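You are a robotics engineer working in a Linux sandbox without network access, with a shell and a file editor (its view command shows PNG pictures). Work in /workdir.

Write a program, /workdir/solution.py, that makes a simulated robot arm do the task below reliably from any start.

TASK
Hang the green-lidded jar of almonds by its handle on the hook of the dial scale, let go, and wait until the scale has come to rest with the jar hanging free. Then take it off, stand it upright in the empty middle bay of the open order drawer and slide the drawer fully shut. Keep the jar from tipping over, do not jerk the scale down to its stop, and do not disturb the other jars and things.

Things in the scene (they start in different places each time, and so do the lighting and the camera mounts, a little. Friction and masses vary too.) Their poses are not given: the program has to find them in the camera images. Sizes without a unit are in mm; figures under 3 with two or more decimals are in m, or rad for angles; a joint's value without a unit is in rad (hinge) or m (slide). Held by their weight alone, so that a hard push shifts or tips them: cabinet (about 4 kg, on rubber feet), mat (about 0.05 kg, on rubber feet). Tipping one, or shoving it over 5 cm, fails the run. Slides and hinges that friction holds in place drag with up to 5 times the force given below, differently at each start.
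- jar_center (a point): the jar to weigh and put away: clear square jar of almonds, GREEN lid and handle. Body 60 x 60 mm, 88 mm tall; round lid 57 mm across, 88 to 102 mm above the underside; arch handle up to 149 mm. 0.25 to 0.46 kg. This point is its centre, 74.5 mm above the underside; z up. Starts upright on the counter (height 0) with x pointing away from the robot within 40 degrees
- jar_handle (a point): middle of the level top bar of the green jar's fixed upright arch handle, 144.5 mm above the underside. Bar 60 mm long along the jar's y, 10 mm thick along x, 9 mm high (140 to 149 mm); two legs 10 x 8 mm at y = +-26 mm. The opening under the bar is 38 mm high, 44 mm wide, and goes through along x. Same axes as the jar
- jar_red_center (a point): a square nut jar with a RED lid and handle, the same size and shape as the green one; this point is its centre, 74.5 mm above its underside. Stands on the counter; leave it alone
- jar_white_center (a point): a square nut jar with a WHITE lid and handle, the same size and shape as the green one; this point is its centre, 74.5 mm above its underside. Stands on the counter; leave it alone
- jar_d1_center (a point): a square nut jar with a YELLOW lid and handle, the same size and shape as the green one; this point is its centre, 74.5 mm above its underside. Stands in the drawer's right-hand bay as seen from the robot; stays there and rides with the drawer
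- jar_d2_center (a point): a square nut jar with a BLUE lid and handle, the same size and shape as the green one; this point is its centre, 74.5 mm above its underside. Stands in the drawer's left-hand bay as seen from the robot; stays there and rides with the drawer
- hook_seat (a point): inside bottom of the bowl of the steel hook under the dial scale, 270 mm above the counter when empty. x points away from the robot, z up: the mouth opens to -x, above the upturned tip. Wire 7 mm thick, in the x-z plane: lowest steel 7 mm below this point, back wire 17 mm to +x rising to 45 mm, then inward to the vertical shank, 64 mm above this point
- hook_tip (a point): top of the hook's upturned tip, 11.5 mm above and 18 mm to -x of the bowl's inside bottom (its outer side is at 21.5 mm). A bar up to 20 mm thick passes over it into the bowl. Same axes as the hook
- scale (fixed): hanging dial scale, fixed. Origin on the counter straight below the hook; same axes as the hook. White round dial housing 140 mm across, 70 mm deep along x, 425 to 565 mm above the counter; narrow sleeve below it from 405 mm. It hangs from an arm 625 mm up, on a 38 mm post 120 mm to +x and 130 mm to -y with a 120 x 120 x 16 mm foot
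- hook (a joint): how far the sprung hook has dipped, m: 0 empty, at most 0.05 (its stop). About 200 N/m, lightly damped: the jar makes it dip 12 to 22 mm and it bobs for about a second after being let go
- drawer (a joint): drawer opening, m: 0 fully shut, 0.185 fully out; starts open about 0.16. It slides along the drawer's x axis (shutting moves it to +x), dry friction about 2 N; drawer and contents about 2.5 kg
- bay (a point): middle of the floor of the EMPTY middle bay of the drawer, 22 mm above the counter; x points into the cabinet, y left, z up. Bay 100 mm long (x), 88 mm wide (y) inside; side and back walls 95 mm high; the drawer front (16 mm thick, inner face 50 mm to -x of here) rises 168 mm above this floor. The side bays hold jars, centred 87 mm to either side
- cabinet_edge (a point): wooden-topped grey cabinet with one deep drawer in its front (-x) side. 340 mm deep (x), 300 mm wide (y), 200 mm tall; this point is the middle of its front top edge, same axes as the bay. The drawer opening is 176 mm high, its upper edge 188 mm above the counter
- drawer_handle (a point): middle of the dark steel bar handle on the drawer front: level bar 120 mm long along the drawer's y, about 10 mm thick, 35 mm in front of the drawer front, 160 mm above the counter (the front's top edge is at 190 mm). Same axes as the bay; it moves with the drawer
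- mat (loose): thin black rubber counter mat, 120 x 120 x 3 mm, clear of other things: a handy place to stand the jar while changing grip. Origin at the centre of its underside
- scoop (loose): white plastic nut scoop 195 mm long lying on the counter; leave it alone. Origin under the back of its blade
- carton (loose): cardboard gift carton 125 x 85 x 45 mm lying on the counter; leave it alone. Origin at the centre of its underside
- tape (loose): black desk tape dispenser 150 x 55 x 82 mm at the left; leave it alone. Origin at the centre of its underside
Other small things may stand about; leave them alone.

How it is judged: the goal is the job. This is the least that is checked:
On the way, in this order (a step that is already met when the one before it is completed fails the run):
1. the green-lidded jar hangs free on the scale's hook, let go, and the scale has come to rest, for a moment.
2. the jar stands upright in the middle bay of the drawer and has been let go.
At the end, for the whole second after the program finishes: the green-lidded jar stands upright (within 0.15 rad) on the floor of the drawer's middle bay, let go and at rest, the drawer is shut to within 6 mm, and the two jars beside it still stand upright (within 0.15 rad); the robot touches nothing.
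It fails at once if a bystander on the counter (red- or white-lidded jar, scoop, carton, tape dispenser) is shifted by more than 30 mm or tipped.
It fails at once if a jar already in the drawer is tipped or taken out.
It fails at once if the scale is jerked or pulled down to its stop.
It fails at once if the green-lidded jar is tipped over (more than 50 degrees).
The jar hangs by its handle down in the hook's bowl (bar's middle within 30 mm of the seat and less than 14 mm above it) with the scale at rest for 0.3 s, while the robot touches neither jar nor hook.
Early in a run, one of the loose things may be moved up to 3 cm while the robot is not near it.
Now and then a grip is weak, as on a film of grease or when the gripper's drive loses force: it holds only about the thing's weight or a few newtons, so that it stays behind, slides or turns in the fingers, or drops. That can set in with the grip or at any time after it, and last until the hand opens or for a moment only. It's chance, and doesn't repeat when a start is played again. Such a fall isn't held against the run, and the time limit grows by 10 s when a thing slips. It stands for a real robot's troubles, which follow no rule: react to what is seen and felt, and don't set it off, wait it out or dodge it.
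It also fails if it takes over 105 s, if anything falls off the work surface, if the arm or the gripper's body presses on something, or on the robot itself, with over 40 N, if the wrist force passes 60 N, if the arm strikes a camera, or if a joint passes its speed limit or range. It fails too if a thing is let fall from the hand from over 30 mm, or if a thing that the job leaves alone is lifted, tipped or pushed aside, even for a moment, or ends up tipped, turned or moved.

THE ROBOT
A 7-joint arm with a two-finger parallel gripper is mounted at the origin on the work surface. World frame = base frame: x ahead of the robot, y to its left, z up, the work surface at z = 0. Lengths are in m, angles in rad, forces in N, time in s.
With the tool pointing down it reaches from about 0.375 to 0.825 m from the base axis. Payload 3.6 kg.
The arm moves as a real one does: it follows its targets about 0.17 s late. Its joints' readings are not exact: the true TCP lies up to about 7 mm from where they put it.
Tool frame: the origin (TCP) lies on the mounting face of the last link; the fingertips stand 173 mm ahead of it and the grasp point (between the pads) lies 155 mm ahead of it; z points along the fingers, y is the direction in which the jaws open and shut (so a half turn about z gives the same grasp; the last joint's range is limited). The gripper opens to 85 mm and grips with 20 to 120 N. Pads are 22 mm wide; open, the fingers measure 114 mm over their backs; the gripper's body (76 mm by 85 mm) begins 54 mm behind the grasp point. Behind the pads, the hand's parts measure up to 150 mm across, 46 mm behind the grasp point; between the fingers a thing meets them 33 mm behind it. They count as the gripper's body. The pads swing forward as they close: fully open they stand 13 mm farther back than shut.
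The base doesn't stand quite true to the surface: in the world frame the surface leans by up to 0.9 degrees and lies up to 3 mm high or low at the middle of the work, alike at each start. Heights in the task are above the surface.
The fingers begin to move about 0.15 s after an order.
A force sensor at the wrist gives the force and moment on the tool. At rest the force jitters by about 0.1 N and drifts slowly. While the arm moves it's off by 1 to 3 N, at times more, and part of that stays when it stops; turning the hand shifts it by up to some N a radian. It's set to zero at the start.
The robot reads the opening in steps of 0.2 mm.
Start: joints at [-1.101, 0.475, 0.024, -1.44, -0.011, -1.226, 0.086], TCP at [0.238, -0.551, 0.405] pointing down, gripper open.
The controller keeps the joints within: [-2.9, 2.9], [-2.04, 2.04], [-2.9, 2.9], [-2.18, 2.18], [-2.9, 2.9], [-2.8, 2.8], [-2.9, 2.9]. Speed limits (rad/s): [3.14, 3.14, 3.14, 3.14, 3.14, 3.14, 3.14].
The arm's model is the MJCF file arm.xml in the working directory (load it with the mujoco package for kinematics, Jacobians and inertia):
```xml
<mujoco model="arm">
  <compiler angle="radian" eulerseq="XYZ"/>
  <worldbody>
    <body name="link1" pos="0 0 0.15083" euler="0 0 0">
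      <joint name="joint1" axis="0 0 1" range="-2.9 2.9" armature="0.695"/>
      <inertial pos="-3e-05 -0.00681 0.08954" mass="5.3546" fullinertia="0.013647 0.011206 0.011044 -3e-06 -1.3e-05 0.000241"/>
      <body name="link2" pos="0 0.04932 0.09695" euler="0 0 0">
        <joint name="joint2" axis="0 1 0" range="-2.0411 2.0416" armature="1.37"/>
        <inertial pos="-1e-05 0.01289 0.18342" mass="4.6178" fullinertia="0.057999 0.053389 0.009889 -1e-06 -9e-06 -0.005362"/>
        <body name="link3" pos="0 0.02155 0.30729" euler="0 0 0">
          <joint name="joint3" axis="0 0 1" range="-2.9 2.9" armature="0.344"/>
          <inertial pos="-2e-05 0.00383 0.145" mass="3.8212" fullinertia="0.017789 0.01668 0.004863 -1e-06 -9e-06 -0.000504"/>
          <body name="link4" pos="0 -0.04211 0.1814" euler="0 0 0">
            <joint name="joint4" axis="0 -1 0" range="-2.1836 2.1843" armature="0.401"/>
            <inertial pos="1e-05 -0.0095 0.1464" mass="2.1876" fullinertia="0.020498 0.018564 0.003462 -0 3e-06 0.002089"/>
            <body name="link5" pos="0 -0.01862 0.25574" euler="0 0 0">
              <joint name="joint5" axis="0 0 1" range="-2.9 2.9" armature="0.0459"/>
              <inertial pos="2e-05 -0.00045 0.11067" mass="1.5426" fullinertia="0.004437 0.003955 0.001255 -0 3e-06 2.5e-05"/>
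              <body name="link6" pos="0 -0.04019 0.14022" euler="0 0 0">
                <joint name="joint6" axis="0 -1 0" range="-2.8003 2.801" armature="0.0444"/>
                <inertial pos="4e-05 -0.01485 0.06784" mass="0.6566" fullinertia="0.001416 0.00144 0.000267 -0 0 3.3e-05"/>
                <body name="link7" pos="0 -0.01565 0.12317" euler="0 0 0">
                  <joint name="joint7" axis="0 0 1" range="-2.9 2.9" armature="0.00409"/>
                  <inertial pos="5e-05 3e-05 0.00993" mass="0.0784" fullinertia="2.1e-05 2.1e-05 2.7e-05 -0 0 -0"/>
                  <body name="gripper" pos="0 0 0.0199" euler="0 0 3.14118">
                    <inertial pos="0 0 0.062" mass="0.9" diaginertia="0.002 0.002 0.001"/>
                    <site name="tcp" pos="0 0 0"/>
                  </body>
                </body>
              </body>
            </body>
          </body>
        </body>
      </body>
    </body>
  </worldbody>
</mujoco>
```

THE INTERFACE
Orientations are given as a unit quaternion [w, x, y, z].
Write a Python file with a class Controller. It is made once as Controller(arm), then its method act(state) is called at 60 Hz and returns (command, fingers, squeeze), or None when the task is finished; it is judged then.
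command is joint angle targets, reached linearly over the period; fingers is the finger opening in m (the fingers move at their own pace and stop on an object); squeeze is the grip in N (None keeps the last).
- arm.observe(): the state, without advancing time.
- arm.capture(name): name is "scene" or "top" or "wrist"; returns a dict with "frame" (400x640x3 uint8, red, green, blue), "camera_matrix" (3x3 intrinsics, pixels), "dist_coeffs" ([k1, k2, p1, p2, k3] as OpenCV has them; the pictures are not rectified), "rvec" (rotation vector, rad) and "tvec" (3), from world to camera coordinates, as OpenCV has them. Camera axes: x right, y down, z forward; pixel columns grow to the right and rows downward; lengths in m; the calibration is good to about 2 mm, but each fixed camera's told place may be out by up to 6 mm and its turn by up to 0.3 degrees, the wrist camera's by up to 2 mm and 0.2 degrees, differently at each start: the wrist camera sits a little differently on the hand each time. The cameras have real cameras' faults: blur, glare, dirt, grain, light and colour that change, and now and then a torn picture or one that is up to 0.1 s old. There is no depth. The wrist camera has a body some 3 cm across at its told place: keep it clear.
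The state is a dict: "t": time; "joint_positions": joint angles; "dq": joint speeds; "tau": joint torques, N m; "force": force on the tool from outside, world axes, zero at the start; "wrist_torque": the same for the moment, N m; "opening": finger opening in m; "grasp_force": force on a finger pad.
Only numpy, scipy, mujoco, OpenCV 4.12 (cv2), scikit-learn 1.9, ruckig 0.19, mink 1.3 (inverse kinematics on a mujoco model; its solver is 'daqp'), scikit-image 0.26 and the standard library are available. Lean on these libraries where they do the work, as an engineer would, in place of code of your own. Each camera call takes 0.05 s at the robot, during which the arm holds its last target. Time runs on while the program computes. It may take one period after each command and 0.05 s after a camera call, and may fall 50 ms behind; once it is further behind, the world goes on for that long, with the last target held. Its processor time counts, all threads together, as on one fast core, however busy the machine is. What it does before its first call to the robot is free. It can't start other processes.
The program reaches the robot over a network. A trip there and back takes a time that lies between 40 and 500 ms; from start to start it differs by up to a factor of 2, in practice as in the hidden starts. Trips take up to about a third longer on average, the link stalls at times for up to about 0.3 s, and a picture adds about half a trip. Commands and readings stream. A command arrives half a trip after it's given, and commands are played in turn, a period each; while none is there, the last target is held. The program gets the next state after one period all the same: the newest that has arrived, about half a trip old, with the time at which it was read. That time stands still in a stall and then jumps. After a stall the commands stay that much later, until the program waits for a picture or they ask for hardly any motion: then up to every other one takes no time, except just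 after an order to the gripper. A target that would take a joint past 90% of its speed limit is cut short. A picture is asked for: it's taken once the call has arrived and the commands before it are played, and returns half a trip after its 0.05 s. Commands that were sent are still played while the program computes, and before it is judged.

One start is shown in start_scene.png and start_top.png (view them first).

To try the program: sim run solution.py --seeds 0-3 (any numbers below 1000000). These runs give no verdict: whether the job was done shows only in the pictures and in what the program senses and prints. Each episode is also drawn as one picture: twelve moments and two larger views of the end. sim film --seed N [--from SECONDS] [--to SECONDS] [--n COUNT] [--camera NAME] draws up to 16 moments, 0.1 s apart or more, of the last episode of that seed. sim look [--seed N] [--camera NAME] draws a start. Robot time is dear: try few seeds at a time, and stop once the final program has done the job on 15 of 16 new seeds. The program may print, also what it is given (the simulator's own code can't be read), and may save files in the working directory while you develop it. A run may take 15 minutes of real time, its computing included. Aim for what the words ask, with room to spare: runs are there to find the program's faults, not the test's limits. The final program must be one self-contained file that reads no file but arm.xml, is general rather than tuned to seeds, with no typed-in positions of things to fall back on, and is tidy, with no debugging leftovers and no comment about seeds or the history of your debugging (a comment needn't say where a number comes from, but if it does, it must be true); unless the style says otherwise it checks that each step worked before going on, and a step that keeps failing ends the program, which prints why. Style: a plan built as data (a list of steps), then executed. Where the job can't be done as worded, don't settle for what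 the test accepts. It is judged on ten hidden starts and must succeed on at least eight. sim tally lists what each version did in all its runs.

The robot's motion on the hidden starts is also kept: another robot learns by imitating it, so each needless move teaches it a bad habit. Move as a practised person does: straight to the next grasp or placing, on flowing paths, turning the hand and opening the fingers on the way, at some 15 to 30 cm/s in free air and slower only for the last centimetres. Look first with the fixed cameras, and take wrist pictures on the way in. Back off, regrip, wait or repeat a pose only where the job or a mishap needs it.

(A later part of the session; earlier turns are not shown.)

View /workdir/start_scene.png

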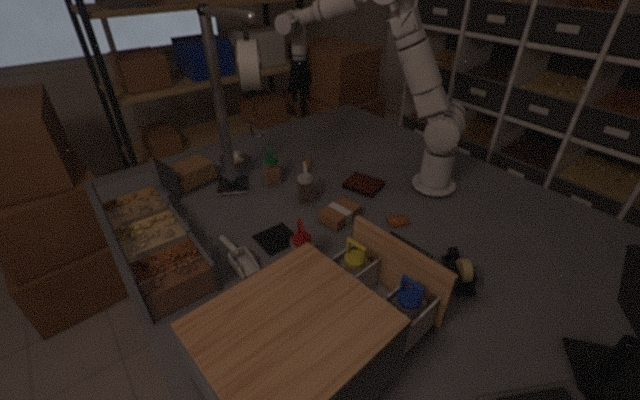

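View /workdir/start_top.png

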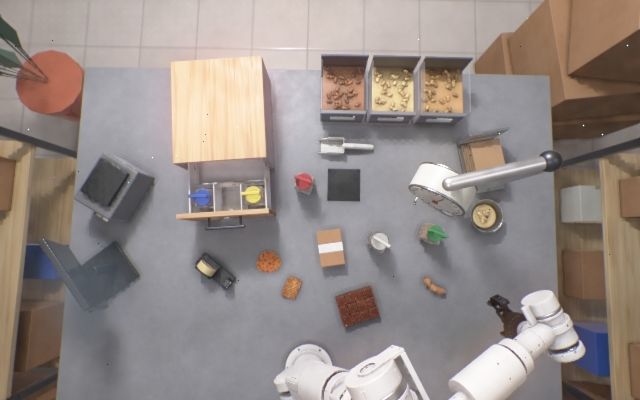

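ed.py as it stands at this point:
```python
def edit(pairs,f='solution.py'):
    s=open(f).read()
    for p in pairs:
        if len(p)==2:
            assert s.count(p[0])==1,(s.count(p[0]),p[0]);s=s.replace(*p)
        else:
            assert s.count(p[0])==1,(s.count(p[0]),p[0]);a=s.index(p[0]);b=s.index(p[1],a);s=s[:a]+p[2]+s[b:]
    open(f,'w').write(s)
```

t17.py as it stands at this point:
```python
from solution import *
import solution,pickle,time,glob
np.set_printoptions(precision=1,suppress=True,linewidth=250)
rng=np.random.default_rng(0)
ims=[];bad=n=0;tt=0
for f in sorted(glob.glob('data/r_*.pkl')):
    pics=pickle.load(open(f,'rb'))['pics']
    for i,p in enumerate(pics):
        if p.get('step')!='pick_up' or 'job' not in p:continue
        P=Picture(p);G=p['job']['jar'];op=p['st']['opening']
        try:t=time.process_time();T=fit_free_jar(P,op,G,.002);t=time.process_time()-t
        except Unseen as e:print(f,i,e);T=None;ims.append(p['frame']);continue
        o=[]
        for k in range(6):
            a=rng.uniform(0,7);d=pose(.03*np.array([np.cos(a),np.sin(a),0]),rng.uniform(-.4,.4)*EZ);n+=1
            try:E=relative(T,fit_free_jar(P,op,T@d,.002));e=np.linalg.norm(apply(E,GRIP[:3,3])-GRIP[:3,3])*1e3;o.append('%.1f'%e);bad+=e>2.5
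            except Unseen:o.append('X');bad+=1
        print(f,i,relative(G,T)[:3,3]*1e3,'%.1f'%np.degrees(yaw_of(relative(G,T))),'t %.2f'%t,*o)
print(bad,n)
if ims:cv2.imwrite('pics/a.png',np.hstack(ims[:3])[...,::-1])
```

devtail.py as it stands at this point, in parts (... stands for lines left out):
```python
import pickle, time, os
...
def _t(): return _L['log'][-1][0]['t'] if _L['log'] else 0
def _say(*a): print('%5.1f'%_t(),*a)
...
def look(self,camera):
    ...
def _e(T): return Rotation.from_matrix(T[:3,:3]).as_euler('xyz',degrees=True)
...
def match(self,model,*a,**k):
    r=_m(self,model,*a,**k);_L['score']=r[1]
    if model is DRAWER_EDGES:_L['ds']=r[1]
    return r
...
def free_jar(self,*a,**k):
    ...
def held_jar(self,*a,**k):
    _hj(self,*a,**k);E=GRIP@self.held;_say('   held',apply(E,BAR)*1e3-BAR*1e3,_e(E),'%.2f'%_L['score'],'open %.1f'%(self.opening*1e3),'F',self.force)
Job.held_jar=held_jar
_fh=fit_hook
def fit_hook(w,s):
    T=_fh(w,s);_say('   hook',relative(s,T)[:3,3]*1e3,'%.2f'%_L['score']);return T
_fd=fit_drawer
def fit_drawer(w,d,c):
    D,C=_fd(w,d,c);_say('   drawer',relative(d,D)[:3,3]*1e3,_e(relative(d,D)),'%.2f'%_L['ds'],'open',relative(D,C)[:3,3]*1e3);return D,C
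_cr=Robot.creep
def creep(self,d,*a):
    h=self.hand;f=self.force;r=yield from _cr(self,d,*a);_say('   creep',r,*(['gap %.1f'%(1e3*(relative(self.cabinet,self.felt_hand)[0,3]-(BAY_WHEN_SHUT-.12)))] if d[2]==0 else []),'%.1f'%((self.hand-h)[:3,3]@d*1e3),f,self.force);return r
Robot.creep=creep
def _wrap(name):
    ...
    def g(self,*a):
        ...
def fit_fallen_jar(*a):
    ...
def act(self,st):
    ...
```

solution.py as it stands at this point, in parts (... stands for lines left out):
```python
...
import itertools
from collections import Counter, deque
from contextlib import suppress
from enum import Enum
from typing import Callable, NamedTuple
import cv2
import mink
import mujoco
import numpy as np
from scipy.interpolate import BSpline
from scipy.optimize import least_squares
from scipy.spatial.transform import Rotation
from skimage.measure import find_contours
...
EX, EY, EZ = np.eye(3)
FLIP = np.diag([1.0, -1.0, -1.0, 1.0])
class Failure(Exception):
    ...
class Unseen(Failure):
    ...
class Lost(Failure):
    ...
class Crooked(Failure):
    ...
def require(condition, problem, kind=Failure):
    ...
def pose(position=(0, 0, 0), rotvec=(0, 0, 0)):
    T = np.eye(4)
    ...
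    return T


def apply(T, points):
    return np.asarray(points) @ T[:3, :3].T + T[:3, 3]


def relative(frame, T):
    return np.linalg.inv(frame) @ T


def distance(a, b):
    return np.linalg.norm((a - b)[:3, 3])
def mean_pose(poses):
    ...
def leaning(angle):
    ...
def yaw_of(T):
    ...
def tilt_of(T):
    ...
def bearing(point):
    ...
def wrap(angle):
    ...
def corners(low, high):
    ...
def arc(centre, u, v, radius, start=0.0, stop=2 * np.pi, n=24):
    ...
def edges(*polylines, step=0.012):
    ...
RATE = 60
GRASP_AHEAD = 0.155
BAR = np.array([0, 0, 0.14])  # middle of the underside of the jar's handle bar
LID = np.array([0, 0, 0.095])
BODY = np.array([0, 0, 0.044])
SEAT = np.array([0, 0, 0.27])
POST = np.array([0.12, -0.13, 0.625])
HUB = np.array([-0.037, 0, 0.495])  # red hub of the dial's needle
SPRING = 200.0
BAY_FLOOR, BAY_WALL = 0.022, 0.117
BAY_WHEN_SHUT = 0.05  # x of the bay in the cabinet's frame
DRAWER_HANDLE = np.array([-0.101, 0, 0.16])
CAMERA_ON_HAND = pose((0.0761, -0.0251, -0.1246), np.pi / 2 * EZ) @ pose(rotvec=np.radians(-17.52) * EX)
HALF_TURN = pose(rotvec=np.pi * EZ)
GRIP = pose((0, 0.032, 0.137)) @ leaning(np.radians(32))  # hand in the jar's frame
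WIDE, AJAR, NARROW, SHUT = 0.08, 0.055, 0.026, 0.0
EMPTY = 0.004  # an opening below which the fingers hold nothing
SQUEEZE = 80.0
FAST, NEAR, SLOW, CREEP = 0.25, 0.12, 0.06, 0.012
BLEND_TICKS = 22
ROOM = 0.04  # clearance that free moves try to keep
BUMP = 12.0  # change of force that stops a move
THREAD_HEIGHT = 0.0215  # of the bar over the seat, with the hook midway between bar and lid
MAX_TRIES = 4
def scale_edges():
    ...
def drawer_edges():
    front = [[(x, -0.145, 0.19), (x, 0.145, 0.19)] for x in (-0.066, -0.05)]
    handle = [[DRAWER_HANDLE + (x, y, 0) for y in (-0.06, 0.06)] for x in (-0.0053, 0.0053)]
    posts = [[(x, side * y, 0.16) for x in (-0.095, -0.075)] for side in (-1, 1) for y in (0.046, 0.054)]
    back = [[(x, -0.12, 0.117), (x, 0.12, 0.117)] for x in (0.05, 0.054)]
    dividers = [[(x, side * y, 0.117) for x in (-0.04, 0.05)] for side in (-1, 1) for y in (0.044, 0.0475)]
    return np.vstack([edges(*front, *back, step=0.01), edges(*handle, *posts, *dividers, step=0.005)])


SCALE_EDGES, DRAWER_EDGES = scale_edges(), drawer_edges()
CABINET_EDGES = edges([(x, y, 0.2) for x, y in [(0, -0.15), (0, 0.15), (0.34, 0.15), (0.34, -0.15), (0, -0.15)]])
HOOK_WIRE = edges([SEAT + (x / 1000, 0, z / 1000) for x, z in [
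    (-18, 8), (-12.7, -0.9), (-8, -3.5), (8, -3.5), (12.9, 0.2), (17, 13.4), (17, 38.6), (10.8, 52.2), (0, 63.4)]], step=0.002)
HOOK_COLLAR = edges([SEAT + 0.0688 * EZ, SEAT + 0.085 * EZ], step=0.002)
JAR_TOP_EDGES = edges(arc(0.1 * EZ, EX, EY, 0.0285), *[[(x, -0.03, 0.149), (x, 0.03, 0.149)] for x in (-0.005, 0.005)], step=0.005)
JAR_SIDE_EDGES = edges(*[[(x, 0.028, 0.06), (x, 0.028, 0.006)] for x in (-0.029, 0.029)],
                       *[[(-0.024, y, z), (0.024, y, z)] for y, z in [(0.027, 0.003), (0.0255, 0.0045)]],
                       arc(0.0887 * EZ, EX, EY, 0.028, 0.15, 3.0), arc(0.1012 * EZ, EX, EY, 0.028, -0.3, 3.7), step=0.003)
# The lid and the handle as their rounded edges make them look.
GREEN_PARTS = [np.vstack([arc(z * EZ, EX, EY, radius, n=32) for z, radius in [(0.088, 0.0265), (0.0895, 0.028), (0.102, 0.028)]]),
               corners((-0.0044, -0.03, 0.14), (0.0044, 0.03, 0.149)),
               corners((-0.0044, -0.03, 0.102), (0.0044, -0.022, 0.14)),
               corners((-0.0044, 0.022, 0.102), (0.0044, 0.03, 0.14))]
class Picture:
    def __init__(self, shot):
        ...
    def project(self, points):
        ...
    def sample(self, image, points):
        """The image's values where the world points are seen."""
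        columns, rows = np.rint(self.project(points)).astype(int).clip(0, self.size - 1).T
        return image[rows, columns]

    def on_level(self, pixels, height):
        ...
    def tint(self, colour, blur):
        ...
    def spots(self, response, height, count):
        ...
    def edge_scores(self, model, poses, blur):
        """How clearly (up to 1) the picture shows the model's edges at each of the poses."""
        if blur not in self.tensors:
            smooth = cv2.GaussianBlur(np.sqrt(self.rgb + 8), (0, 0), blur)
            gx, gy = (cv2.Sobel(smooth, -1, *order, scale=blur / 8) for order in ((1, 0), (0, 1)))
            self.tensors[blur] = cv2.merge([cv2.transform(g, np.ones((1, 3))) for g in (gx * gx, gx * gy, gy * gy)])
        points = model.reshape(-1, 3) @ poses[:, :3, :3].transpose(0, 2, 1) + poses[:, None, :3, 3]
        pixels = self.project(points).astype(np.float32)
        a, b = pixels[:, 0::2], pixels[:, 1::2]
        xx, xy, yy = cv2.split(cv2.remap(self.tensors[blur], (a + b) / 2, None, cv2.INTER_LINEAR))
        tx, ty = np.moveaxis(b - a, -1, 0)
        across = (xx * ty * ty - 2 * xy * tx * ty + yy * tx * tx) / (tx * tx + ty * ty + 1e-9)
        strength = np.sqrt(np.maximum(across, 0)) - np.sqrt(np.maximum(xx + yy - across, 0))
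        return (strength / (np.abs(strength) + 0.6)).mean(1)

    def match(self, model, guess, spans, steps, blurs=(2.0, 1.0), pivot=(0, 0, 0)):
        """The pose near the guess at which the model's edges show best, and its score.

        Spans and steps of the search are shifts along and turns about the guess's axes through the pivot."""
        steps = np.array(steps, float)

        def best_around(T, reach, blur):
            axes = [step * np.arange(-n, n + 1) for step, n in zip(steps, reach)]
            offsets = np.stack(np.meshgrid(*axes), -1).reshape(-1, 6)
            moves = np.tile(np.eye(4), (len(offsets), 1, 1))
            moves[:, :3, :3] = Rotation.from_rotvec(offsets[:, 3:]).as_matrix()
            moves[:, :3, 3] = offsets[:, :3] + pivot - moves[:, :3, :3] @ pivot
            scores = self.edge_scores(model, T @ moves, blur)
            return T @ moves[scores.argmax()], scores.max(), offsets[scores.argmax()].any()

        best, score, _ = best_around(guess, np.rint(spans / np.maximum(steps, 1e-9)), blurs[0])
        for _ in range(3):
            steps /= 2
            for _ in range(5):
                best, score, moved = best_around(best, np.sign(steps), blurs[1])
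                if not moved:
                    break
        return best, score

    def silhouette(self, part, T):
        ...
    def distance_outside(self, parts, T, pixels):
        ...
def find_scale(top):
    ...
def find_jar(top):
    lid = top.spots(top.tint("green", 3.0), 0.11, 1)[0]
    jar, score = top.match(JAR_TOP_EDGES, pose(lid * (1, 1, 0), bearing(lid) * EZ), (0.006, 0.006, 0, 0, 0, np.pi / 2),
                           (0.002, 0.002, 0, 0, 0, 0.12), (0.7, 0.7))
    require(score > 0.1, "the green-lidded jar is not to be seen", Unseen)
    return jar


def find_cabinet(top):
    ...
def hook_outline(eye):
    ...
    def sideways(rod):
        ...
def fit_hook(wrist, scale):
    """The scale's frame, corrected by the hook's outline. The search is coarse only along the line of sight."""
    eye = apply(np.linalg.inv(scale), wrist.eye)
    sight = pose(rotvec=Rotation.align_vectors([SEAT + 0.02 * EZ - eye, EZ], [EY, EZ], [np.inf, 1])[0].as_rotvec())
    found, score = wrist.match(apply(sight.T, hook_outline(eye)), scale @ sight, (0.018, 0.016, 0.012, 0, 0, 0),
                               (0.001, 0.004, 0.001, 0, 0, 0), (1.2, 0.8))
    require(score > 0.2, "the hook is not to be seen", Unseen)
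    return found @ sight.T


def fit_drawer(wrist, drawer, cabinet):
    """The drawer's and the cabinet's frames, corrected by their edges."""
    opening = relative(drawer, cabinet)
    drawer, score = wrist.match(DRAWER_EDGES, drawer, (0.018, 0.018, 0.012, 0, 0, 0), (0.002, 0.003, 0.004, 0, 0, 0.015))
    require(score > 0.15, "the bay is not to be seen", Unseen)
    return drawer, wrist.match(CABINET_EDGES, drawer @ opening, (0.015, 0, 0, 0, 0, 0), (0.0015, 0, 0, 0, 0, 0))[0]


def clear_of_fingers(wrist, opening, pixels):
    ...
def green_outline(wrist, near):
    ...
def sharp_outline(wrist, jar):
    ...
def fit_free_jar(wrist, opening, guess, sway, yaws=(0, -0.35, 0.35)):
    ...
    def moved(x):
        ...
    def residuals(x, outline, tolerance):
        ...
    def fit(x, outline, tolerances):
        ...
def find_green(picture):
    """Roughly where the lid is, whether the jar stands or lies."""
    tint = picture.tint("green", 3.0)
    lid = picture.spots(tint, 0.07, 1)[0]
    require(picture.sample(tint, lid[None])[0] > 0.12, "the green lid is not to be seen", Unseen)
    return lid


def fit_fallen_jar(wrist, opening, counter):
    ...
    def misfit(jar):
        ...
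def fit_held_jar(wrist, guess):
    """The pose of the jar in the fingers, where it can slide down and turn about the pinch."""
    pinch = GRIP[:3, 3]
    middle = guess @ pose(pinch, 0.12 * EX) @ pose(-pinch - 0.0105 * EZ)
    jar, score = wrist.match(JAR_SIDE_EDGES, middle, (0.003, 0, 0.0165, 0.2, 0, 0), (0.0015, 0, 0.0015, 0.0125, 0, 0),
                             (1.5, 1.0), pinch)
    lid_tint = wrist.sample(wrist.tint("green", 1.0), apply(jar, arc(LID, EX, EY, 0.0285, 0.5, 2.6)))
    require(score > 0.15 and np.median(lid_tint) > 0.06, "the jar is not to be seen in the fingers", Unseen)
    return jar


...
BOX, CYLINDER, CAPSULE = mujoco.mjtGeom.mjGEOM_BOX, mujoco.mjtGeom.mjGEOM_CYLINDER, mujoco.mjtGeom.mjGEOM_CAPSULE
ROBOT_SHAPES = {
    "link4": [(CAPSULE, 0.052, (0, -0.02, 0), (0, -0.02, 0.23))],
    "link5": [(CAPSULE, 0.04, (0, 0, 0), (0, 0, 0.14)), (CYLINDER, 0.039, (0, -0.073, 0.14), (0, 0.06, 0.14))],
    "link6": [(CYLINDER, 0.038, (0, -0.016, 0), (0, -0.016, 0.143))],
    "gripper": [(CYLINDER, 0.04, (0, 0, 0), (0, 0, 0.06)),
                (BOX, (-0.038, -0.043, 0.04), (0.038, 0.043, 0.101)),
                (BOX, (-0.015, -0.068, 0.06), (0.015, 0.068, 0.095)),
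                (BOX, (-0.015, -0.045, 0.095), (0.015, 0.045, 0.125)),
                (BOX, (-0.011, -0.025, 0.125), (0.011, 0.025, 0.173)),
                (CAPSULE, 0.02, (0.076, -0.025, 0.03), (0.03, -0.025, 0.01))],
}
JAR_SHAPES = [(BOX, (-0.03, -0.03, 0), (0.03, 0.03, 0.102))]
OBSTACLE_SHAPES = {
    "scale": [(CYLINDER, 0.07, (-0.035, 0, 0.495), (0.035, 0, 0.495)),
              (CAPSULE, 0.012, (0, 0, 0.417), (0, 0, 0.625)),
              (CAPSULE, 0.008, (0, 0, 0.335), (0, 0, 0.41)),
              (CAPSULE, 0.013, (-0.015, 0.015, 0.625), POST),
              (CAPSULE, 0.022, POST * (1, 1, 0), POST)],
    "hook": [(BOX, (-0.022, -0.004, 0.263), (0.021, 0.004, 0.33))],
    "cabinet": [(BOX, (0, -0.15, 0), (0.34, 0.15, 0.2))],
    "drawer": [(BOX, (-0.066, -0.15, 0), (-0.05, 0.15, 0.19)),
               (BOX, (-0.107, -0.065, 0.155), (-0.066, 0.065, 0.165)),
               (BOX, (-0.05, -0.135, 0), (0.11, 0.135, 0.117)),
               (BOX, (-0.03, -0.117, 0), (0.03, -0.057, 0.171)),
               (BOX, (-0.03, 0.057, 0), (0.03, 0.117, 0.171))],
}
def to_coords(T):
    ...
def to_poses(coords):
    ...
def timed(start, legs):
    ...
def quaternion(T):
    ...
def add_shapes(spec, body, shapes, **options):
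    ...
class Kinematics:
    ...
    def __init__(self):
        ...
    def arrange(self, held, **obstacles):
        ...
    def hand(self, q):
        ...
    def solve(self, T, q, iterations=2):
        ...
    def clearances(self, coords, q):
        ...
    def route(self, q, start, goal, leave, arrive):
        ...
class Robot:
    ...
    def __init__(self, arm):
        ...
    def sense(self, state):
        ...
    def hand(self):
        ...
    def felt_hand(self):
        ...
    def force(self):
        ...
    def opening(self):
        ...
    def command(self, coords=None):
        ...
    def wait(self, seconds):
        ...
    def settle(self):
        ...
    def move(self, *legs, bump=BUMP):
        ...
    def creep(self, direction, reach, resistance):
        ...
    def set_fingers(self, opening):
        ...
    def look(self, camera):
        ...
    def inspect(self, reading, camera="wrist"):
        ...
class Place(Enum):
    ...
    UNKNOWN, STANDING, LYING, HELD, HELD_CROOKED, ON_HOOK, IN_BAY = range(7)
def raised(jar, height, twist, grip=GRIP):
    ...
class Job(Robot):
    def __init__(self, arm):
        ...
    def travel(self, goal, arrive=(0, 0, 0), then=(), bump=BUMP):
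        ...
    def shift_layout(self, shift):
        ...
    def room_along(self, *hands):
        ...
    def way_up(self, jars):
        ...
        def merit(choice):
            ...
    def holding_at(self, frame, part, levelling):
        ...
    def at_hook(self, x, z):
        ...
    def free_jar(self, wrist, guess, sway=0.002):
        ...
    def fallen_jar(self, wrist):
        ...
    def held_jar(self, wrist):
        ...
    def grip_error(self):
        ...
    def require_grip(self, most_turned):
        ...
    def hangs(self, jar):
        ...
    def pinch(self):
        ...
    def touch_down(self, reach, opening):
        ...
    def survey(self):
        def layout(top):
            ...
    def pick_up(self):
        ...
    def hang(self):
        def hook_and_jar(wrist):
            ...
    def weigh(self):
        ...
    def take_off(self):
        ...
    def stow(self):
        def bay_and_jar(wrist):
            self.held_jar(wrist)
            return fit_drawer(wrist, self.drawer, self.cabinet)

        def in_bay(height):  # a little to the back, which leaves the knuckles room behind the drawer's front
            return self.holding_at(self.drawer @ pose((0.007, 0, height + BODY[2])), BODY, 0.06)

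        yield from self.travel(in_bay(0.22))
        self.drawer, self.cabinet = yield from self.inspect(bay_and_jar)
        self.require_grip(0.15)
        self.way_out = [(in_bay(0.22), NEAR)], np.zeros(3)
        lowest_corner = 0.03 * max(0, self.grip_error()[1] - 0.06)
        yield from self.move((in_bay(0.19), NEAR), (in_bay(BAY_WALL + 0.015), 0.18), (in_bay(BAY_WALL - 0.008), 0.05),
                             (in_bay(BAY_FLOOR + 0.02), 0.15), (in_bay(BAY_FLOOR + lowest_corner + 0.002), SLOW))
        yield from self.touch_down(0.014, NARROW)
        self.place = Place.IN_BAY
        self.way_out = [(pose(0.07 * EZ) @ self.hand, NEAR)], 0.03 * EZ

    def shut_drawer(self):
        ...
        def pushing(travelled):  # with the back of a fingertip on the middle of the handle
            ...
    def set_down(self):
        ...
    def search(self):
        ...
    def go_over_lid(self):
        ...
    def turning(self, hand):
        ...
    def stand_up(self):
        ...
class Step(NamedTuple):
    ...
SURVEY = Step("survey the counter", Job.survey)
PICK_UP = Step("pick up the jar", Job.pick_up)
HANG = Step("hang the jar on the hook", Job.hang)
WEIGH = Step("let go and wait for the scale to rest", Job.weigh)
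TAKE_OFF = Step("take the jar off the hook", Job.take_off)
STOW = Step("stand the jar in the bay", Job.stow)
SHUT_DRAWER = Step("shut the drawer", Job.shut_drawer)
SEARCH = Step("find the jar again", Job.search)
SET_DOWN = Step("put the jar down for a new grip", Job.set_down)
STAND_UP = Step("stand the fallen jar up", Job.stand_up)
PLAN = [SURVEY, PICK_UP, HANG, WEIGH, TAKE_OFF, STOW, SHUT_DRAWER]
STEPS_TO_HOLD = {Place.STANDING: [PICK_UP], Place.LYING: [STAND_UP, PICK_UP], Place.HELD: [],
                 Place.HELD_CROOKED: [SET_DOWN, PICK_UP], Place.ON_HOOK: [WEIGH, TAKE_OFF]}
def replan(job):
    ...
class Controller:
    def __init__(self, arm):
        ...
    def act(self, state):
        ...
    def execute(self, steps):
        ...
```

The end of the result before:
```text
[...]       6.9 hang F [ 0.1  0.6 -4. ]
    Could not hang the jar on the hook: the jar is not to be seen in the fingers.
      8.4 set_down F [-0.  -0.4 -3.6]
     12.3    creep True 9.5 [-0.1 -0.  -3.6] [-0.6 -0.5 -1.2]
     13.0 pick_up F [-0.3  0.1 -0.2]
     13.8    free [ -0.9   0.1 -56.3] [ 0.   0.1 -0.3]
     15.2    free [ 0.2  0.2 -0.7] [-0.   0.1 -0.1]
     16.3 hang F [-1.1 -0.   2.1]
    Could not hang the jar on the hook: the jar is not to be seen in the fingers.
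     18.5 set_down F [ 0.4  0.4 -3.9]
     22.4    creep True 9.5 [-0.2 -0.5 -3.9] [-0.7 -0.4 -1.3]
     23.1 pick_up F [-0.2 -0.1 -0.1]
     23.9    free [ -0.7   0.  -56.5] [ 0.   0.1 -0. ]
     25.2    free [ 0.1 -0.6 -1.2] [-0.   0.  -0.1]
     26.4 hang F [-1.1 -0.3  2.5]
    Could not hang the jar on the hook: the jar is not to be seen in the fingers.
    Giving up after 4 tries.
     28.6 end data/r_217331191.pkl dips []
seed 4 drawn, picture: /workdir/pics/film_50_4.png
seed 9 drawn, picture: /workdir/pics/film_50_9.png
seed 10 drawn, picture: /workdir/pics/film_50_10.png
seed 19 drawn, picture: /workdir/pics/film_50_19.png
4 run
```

```bash
cd /workdir && cat > t19.py <<'E'
from solution import *
import solution,pickle,time,glob,sys
np.set_printoptions(precision=1,suppress=True,linewidth=250)
ims=[]
for a in sys.argv[1:]:
    f,i=a.split(':');p=pickle.load(open(f'data/r_{f}.pkl','rb'))['pics'];p=[q for q in p if q['step'] in('hang','stow','take_off')][int(i)]
    P=Picture(p);guess=P.hand@p['job']['held'];pinch = GRIP[:3, 3]
    middle = guess @ pose(pinch, 0.12 * EX) @ pose(-pinch - 0.0105 * EZ)
    jar, score = P.match(JAR_SIDE_EDGES, middle, (0.003, 0, 0.0165, 0.2, 0, 0), (0.0015, 0, 0.0015, 0.0125, 0, 0),(1.5, 1.0), pinch)
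    print(score,relative(guess,jar)[:3,3]*1e3,P.sample(P.tint("green", 1.0), apply(jar, arc(LID, EX, EY, 0.0285, 0.5, 2.6)))*100)
    im=p['frame'].copy()
    for q in P.project(apply(jar,JAR_SIDE_EDGES.mean(1))):cv2.circle(im,tuple(np.rint(q).astype(int)),1,(255,0,0),-1)
    ims.append(im)
cv2.imwrite('pics/a.png',np.vstack([np.hstack(ims[:2]),np.hstack(ims[2:4])])[...,::-1])
E
python t19.py 217336860:0 217331191:0 217376502:0 217376502:2
```

View /workdir/pics/a.png

```text
0.4909237 [ -0.7 -12.4 -11.4] [ -2.7  -9.2 -12.8 -16.1 -17.  -17.8 -18.7 -20.1 -21.5 -20.8 -18.5 -14.6 -10.   -6.8  -5.5  -3.6  -2.7  -2.6  -2.1  -1.3  -1.2  -2.5  -3.9  -5.4  -7.7]
0.37955377 [ -0.4  -9.  -10.7] [  2.5  -0.   -3.2  -4.3  -3.7  -2.   -3.7  -6.5  -8.   -8.6 -10.8 -11.1 -10.7 -13.  -12.1 -14.  -14.2 -12.6 -13.2 -13.1 -13.5 -14.2 -12.2 -11.6 -11.7]
0.5502456 [-2.1 -2.2  0.2] [18.2 23.8 29.4 36.5 39.4 41.5 44.2 44.6 44.5 44.7 45.5 44.7 43.5 43.2 43.2 44.7 43.9 43.9 42.6 42.1 41.6 42.2 40.8 32.5 30. ]
0.5433142 [ 1.7 18.6 -5.1] [11.9 11.5 20.3 28.8 36.3 40.  41.  41.9 42.7 43.2 45.3 46.6 47.7 48.8 47.7 46.9 46.4 44.9 41.1 35.4 29.8 24.4 19.2 17.3 15.2]
```

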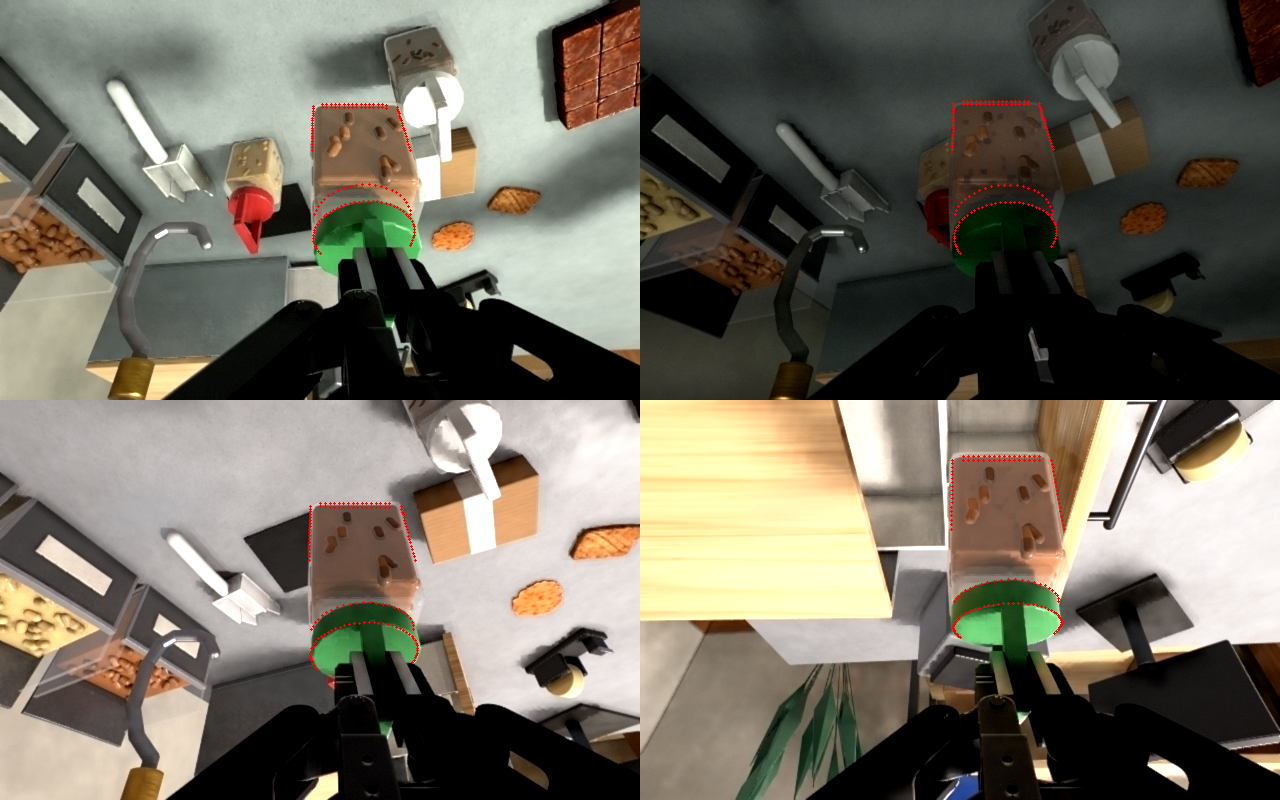

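```bash
cd /workdir && cat > t20.py <<'E'
from solution import *
import solution,pickle,time,glob,sys
np.set_printoptions(precision=1,suppress=True,linewidth=250)
ims=[]
for f in sorted(glob.glob('data/r_*.pkl')):
    for i,p in enumerate(pickle.load(open(f,'rb'))['pics']):
        if p.get('step')!='stow':continue
        P=Picture(p);D,C=fit_drawer(P,p['job']['drawer'],p['job']['cabinet'])
        print(f,i,relative(p['job']['drawer'],D)[:3,3]*1e3,'z %.1f'%(D[2,3]*1e3),'scale z %.1f'%(p['job']['scale'][2,3]*1e3),P.edge_scores(DRAWER_EDGES,D[None],1.0))
        im=p['frame'].copy()
        for q in P.project(np.vstack([apply(D,DRAWER_EDGES.mean(1)),apply(C,CABINET_EDGES.mean(1))])):cv2.circle(im,tuple(np.rint(q).astype(int)),1,(255,0,0),-1)
        ims.append(im)
ims=ims[-12:]
cv2.imwrite('pics/a.png',np.vstack([np.hstack(ims[k:k+3]) for k in(0,3,6,9)])[...,::-1])
E
python t20.py
```

View /workdir/pics/a.png

```text
data/r_215865781.pkl 13 [ -9.8 -10.1   3. ] z -4.0 scale z -7.0 [0.5]
data/r_216329228.pkl 8 [-10.   -9.4   4. ] z -3.8 scale z -7.8 [0.5]
data/r_216329985.pkl 8 [10.3  4.1  2.5] z -1.2 scale z -3.8 [0.4]
data/r_216334246.pkl 8 [-15.8  -4.1   1. ] z -4.5 scale z -5.5 [0.4]
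data/r_216336178.pkl 9 [6.5 0.8 3.5] z -1.0 scale z -4.5 [0.4]
data/r_216523389.pkl 8 [-2.7  2.6  3. ] z -3.5 scale z -6.5 [0.4]
data/r_216523881.pkl 9 [-9.  6. -5.] z -12.2 scale z -7.2 [0.5]
data/r_216538929.pkl 8 [-15.5  -4.1   2.5] z -5.0 scale z -7.5 [0.5]
data/r_216543374.pkl 13 [-12.7   1.1   1.5] z -1.5 scale z -3.0 [0.4]
data/r_216582309.pkl 8 [ 0.  -3.8  1.5] z -6.5 scale z -8.0 [0.5]
data/r_217331902.pkl 8 [-15.   -1.1   1. ] z -4.0 scale z -5.0 [0.5]
data/r_217376502.pkl 8 [-13.8 -19.9 -11. ] z -17.0 scale z -6.0 [0.3]
data/r_217376502.pkl 14 [ 6. 18. 15.] z -2.0 scale z -6.0 [0.4]
```

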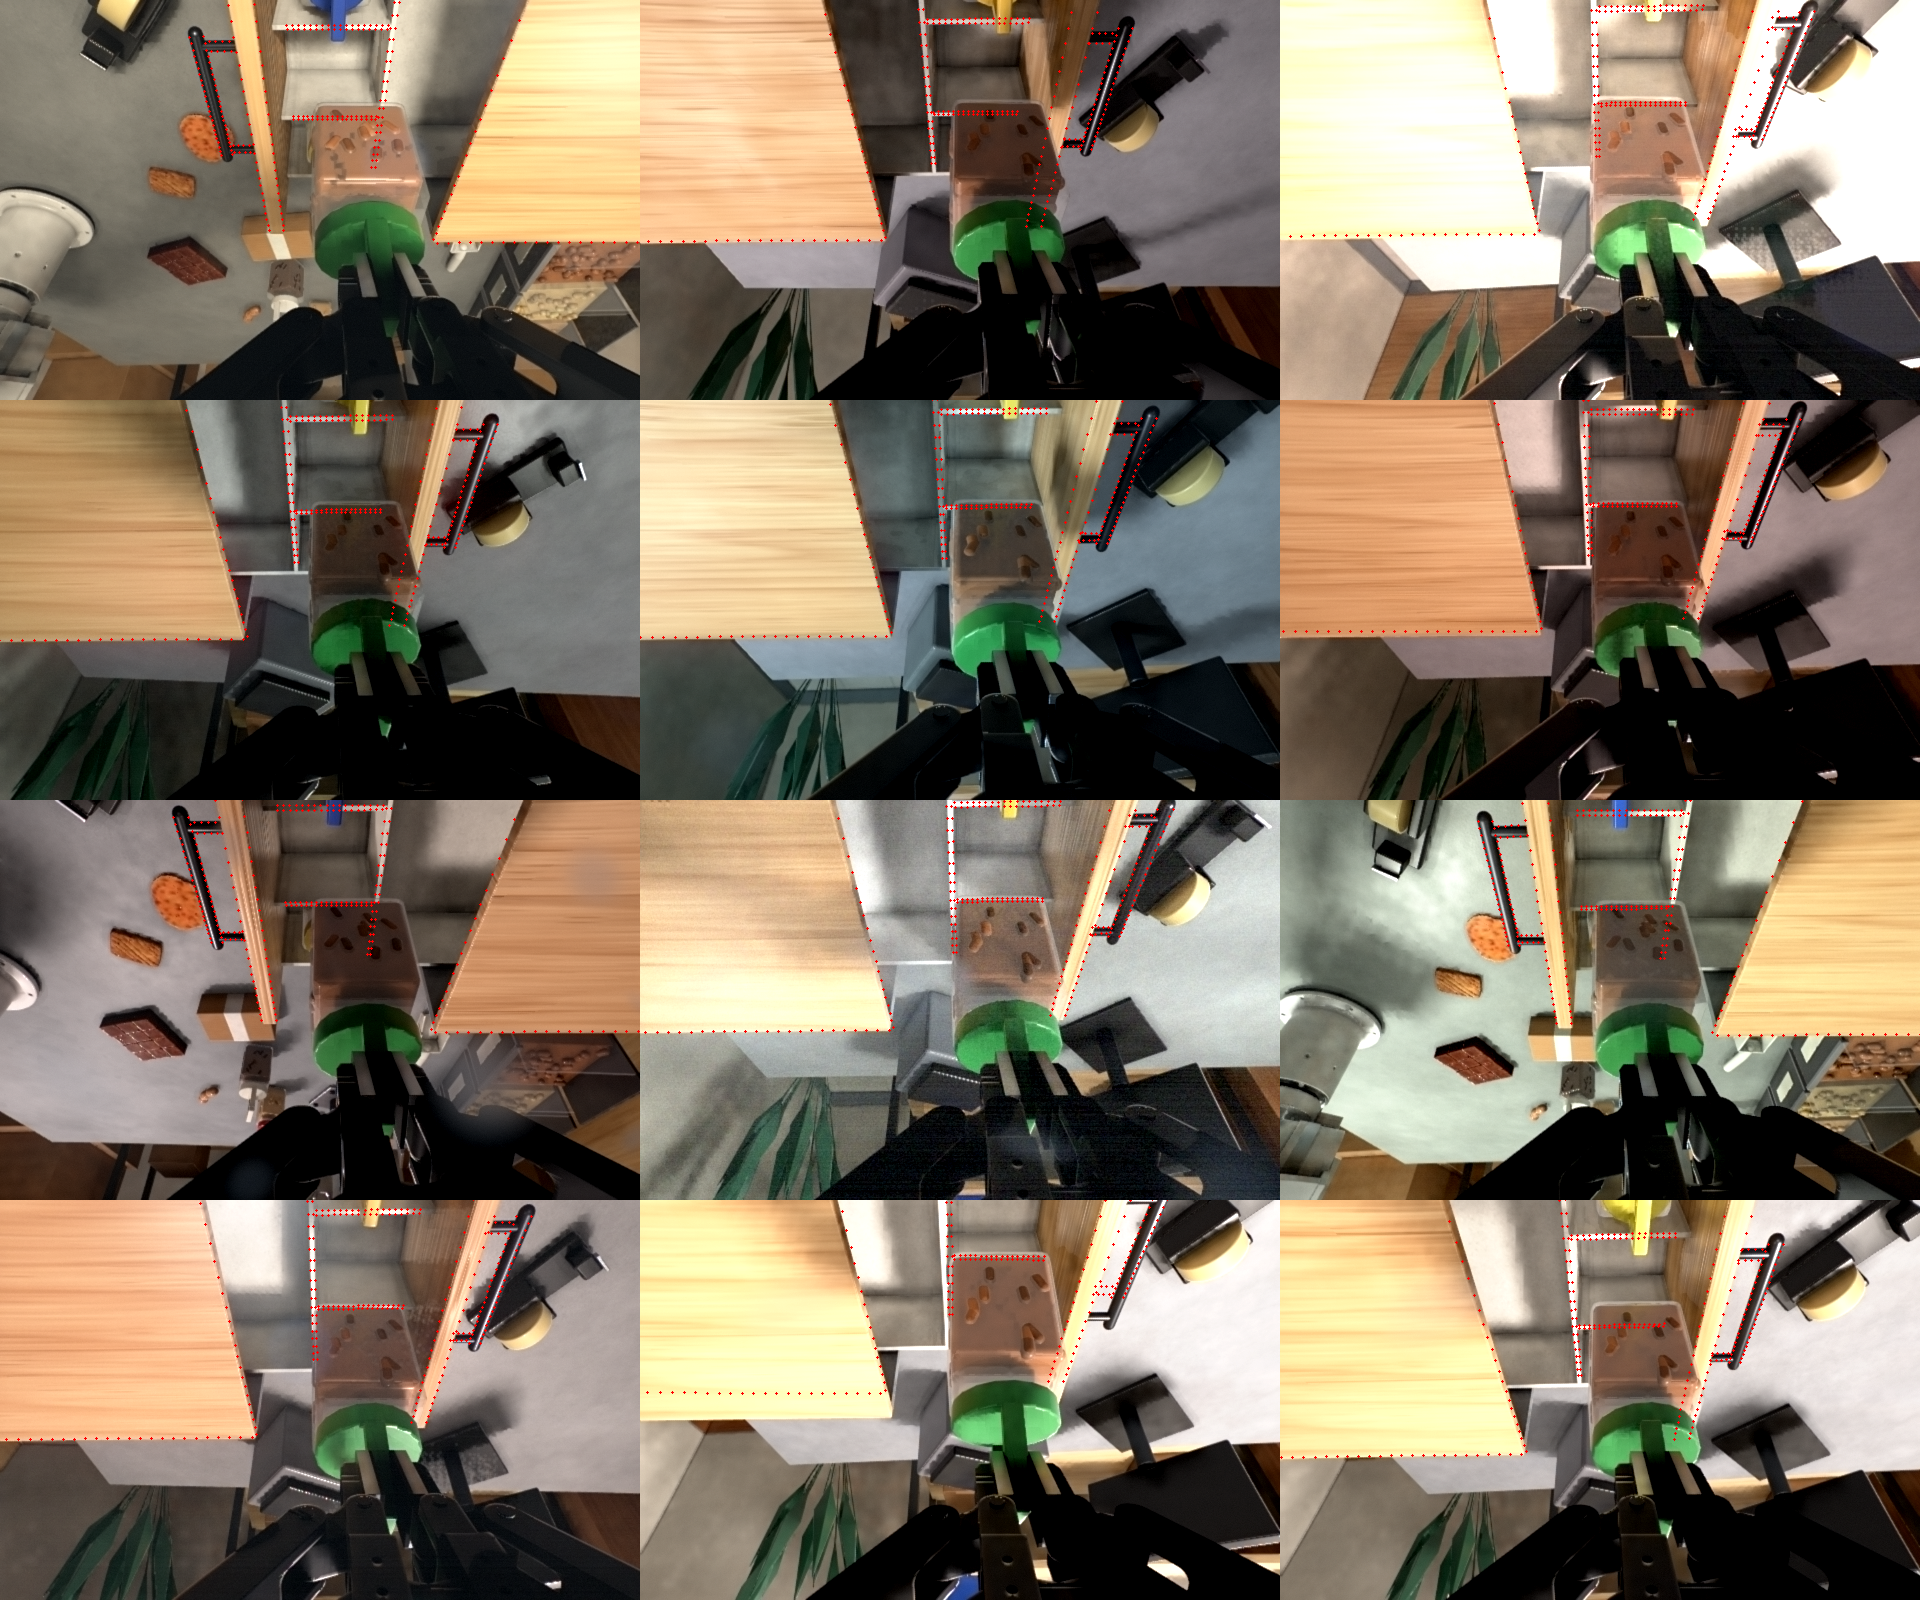

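```bash
cd /workdir && python - <<'E'
from ed import edit
edit([
('''    return np.vstack([edges(*front, *back, step=0.01), edges(*handle, *posts, *dividers, step=0.005)])''',
'''    cabinet_sides = [[(x, y, 0.2) for x in (0.14, 0.24)] for y in (-0.15, 0.15)]
    return np.vstack([edges(*front, *back, step=0.01), edges(*handle, *posts, *dividers, *cabinet_sides, step=0.005)])'''),
('def fit_drawer(','    require(score','''def fit_drawer(wrist, drawer, cabinet, jar):
    """The drawer's and the cabinet's frames, corrected by those of their edges that the held jar does not hide."""
    opening = relative(drawer, cabinet)
    showing = wrist.distance_outside([JAR_BODY], jar, wrist.project(apply(drawer, DRAWER_EDGES.mean(1)))) > 5
    drawer, score = wrist.match(DRAWER_EDGES[showing], drawer, (0.022, 0.018, 0.006, 0, 0, 0), (0.002, 0.002, 0.003, 0, 0, 0.015))
'''),
('require(score > 0.15, "the bay','require(score > 0.2, "the bay'),
('JAR_SIDE_EDGES =','JAR_BODY = corners((-0.03, -0.03, 0), (0.03, 0.03, 0.102))\nJAR_SIDE_EDGES ='),
('fit_drawer(wrist, self.drawer, self.cabinet)','fit_drawer(wrist, self.drawer, self.cabinet, wrist.hand @ self.held)'),
('''        yield from self.travel(in_bay(0.22))
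''','''        yield from self.travel(in_bay(0.22) @ self.held @ pose(0.02 * EY) @ np.linalg.inv(self.held))  # both dividers in view
'''),
('blurs=(2.0, 1.0), pivot=(0, 0, 0)):','blurs=(2.0, 1.0), pivot=(0, 0, 0), bonus=lambda poses: 0):'),
('''through the pivot."""''','''through the pivot.
        The bonus adds other evidence for the poses."""'''),
('scores = self.edge_scores(model, T @ moves, blur)','scores = self.edge_scores(model, T @ moves, blur) + bonus(T @ moves)'),
('''        columns, rows = np.rint(self.project(points)).astype(int).clip(0, self.size - 1).T
        return image[rows, columns]''','''        pixels = np.rint(self.project(points)).astype(int).clip(0, self.size - 1)
        return image[pixels[..., 1], pixels[..., 0]]'''),
('picture.sample(tint, lid[None])[0]','picture.sample(tint, lid)'),
('''        points = model.reshape(-1, 3) @ poses[:, :3, :3].transpose(0, 2, 1) + poses[:, None, :3, 3]
        pixels = self.project(points).astype(np.float32)''','''        pixels = self.project(apply_each(poses, model.reshape(-1, 3))).astype(np.float32)'''),
('def relative(','''def apply_each(poses, points):
    return points @ poses[:, :3, :3].transpose(0, 2, 1) + poses[:, None, :3, 3]


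def relative('''),
('    pinch = GRIP[:3, 3]\n','''    return jar

''','''    green, pinch = wrist.tint("green", 1.0) > 0.08, GRIP[:3, 3]

    def lid_begins(poses):
        rim, neck = (wrist.sample(green, apply_each(poses, arc(z * EZ, EX, EY, 0.028, 0.7, 2.4, n=8))).mean(1) for z in (0.093, 0.083))
        return 0.3 * (rim - neck)

    middle = guess @ pose(pinch, 0.12 * EX) @ pose(-pinch - 0.0105 * EZ)
    jar, score = wrist.match(JAR_SIDE_EDGES, middle, (0.003, 0, 0.0165, 0.2, 0, 0), (0.0015, 0, 0.0015, 0.0125, 0, 0),
                             (1.5, 1.0), pinch, lid_begins)
    require(score > 0.4, "the jar is not to be seen in the fingers", Unseen)
'''),
])
edit([("def fit_drawer(w,d,c):\n    D,C=_fd(w,d,c)","def fit_drawer(w,d,c,j):\n    D,C=_fd(w,d,c,j)"),("if model is DRAWER_EDGES:_L['ds']=r[1]","if model is not CABINET_EDGES:_L['ds']=r[1]")],'devtail.py')
E
cat > t21.py <<'E'
from solution import *
import solution,pickle,time,glob,sys
np.set_printoptions(precision=1,suppress=True,linewidth=250)
L=[]
_m=Picture.match
def match(self,*a,**k):
    r=_m(self,*a,**k);L.append(r[1]);return r
Picture.match=match
rng=np.random.default_rng(0);ims=[]
for f in sorted(glob.glob('data/r_*.pkl')):
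    for i,p in enumerate(pickle.load(open(f,'rb'))['pics']):
        if p.get('step') not in('stow','hang','take_off') or p['job']['held'] is None:continue
        P=Picture(p);t=time.process_time()
        try:J=fit_held_jar(P,P.hand@np.linalg.inv(GRIP))
        except Unseen:print(f,i,'UNSEEN',L[-1]);ims.append(p['frame']);continue
        E=GRIP@relative(P.hand,J);s='%s %2d %-8s %-18s roll %5.1f %.2f t%.2f'%(f,i,p['step'],(apply(E,BAR)-BAR)*1e3,np.degrees(np.arctan2(E[2,1],E[2,2])),L[-1],time.process_time()-t)
        if p['step']=='stow':
            D0=p['job']['drawer'].copy();C0=p['job']['cabinet'].copy()
            if D0[2,3]<-.015:sh=pose(D0[:3,:3]@[.006,.018,.011]);D0=sh@D0;C0=sh@C0
            t=time.process_time();D,C=fit_drawer(P,D0,C0,J);s+=' | %s z%.1f %.2f t%.2f'%(relative(D0,D)[:3,3]*1e3,D[2,3]*1e3,L[-2],time.process_time()-t)
            for k in range(5):
                d=pose(rng.uniform(-1,1,3)*(.017,.014,.005),rng.uniform(-.02,.02)*EZ)
                s+=' %.1f'%(1e3*distance(D,fit_drawer(P,D@d,D@d@relative(D,C),J)[0]))
        print(s)
if ims:cv2.imwrite('pics/a.png',np.hstack(ims[:3])[...,::-1])
E
python t21.py
```

```text
data/r_215555651.pkl  3 hang     [ 1.1 -0.2 -4.8]   roll  11.5 0.63 t0.21
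data/r_215831215.pkl  4 hang     [-2.1 -0.1 -1.2]   roll   1.4 0.74 t0.11
data/r_215835872.pkl  5 hang     [ 0.7 -0.3 -1.2]   roll   3.5 0.74 t0.11
data/r_215865781.pkl  3 hang     [ 0.4 -0.4 -0.9]   roll   5.5 0.65 t0.11
data/r_215865781.pkl 12 take_off [ 0.7 -0.3 -0.3]   roll   3.2 0.64 t0.10
data/r_215865781.pkl 13 stow     [ 2.3 -0.1 -1.9]   roll   1.4 0.63 t0.11 | [-9.5 -9.5  3.8] z-3.3 0.52 t0.10 0.3 0.4 0.2 0.4 0.3
data/r_216329228.pkl  3 hang     [-0.4 -0.5  2.3]   roll   2.6 0.66 t0.11
data/r_216329228.pkl  7 take_off [ 1.1  0.5 -0.9]   roll  -2.0 0.69 t0.11
data/r_216329228.pkl  8 stow     [ 1.1  0.3 -0.8]   roll  -1.9 0.69 t0.11 | [-11.  -13.    0.4] z-7.4 0.49 t0.12 6.1 6.1 5.9 5.4 5.7
data/r_216329985.pkl  3 hang     [ 0.9 -0.   0.3]   roll   0.8 0.90 t0.11
data/r_216329985.pkl  7 take_off [ 0.8  0.2 -0.4]   roll  -0.3 0.87 t0.10
data/r_216329985.pkl  8 stow     [ 0.8  0.2 -1.2]   roll  -0.6 0.82 t0.11 | [10.2  3.8  3.4] z-0.4 0.47 t0.11 0.2 0.3 0.2 0.6 1.1
data/r_216334246.pkl  3 hang     [-0.2 -0.  -0. ]   roll   0.1 0.83 t0.10
data/r_216334246.pkl  7 take_off [ 0.6 -0.  -1.1]   roll   0.7 0.85 t0.11
data/r_216334246.pkl  8 stow     [ 0.6  0.1 -1.1]   roll   0.6 0.83 t0.11 | [-15.3  -4.5   1.9] z-3.6 0.38 t0.11 0.5 0.3 0.4 0.5 0.2
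data/r_216336178.pkl  4 hang     [-1.7 -0.  -0.8]   roll   0.4 0.76 t0.12
data/r_216336178.pkl  8 take_off [-0.6  0.2 -2.6]   roll  -1.5 0.79 t0.11
data/r_216336178.pkl  9 stow     [-0.4  0.5 -2.2]   roll  -1.7 0.82 t0.11 | [6.5 1.  3.4] z-1.1 0.48 t0.11 1.2 0.3 0.4 0.7 0.2
data/r_216523389.pkl  3 hang     [-0.8  0.   0.2]   roll  -0.6 0.86 t0.11
data/r_216523389.pkl  7 take_off [-1.1 -0.   0.7]   roll   0.2 0.86 t0.11
data/r_216523389.pkl  8 stow     [-1.5  0.   0. ]   roll  -0.4 0.78 t0.11 | [-2.5  2.3  4.1] z-2.4 0.44 t0.11 0.4 0.6 7.4 0.5 0.8
data/r_216523881.pkl  4 hang     [0.2 0.  0.4]      roll  -0.6 0.84 t0.10
data/r_216523881.pkl  8 take_off [-0.  -0.2 -0.1]   roll  -0.1 0.84 t0.11
data/r_216523881.pkl  9 stow     [-0.   0.  -0.1]   roll  -0.5 0.80 t0.10 | [-5.3  0.2  2.6] z-4.6 0.48 t0.10 0.7 0.8 0.5 0.1 0.4
data/r_216538929.pkl  3 hang     [-1.5 -0.4  1.9]   roll   0.9 0.84 t0.11
data/r_216538929.pkl  7 take_off [ 0.6 -0.2  0.9]   roll   0.7 0.78 t0.11
data/r_216538929.pkl  8 stow     [-0.4 -0.2  1.1]   roll   0.6 0.77 t0.11 | [-15.   -3.7   3.8] z-3.8 0.49 t0.11 0.8 0.2 0.5 0.9 0.2
data/r_216543374.pkl  8 hang     [ 0.2  0.3 -0.4]   roll  -1.6 0.73 t0.11
data/r_216543374.pkl 12 take_off [ 0.   0.1 -1.5]   roll   0.6 0.73 t0.11
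data/r_216543374.pkl 13 stow     [ 0.4  0.1 -1.3]   roll   0.6 0.75 t0.11 | [-12.    0.5   3. ] z0.0 0.40 t0.12 1.0 0.1 0.4 0.8 0.3
data/r_216582309.pkl  3 hang     [-0.  -0.2  1. ]   roll   0.8 0.82 t0.11
data/r_216582309.pkl  7 take_off [0.9 0.  0.5]      roll  -0.6 0.81 t0.11
data/r_216582309.pkl  8 stow     [1.5 0.  0.2]      roll  -0.6 0.79 t0.11 | [ 0.5 -3.7  2.6] z-5.4 0.50 t0.11 0.4 0.4 0.1 0.1 0.1
data/r_217331191.pkl  3 hang     [-1.5  0.  -0.2]   roll  -0.0 0.69 t0.11
data/r_217331191.pkl  4 hang     [-1.5  0.  -0.2]   roll  -0.0 0.69 t0.11
data/r_217331191.pkl  5 hang     [-1.1  0.3 -0.4]   roll  -1.3 0.69 t0.11
data/r_217331191.pkl  6 hang     [-1.5  0.2 -0.1]   roll  -0.1 0.70 t0.11
data/r_217331191.pkl  9 hang     [-0.9  0.5 -0.2]   roll  -1.4 0.68 t0.10
data/r_217331191.pkl 10 hang     [-1.3  0.  -0.3]   roll  -0.2 0.68 t0.10
data/r_217331191.pkl 13 hang     [-1.5  0.  -0.3]   roll  -0.2 0.68 t0.10
data/r_217331191.pkl 14 hang     [-1.1  0.3 -0.3]   roll  -1.2 0.67 t0.10
data/r_217331902.pkl  3 hang     [ 0.6  0.1 -3.3]   roll   3.3 0.68 t0.10
data/r_217331902.pkl  7 take_off [0.2 0.1 0.6]      roll  -1.4 0.81 t0.14
data/r_217331902.pkl  8 stow     [0.4 0.1 0.6]      roll  -1.4 0.83 t0.10 | [-14.5  -1.5   1.9] z-3.1 0.45 t0.11 0.5 0.3 0.7 0.3 0.1
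data/r_217336860.pkl  4 hang     [-0.6  0.3 -0.9]   roll  -1.5 0.76 t0.10
data/r_217336860.pkl  5 hang     [-0.6  0.2 -1. ]   roll  -1.3 0.76 t0.11
data/r_217336860.pkl  6 hang     [-0.6  0.3 -1.3]   roll  -1.6 0.76 t0.10
data/r_217336860.pkl  7 hang     [-0.8  0.3 -0.2]   roll  -1.0 0.75 t0.10
data/r_217336860.pkl 10 hang     [ -0.9   0.7 -12. ] roll  14.1 0.74 t0.10
data/r_217336860.pkl 11 hang     [ -0.7   0.7 -12. ] roll  14.1 0.75 t0.11
data/r_217336860.pkl 14 hang     [-0.7  0.3 -0.2]   roll  -1.0 0.77 t0.11
data/r_217336860.pkl 15 hang     [-0.6  0.3 -0.2]   roll  -1.0 0.77 t0.10
data/r_217376502.pkl  3 hang     [-1.9  0.   0.2]   roll  -0.7 0.85 t0.11
data/r_217376502.pkl  7 take_off [-2.1  0.2 -5.1]   roll   5.1 0.83 t0.11
data/r_217376502.pkl  8 stow     [ -0.4   0.6 -11.4] roll  12.7 0.84 t0.10 | [-8.   4.3  1.9] z-4.1 0.35 t0.11 0.2 0.1 0.7 0.4 7.0
data/r_217376502.pkl 14 stow     [-0.4  0.   0.1]   roll  -0.8 0.84 t0.11 | [ 0.  -0.   4.1] z-1.8 0.50 t0.11 0.1 0.6 0.1 0.2 0.2
```

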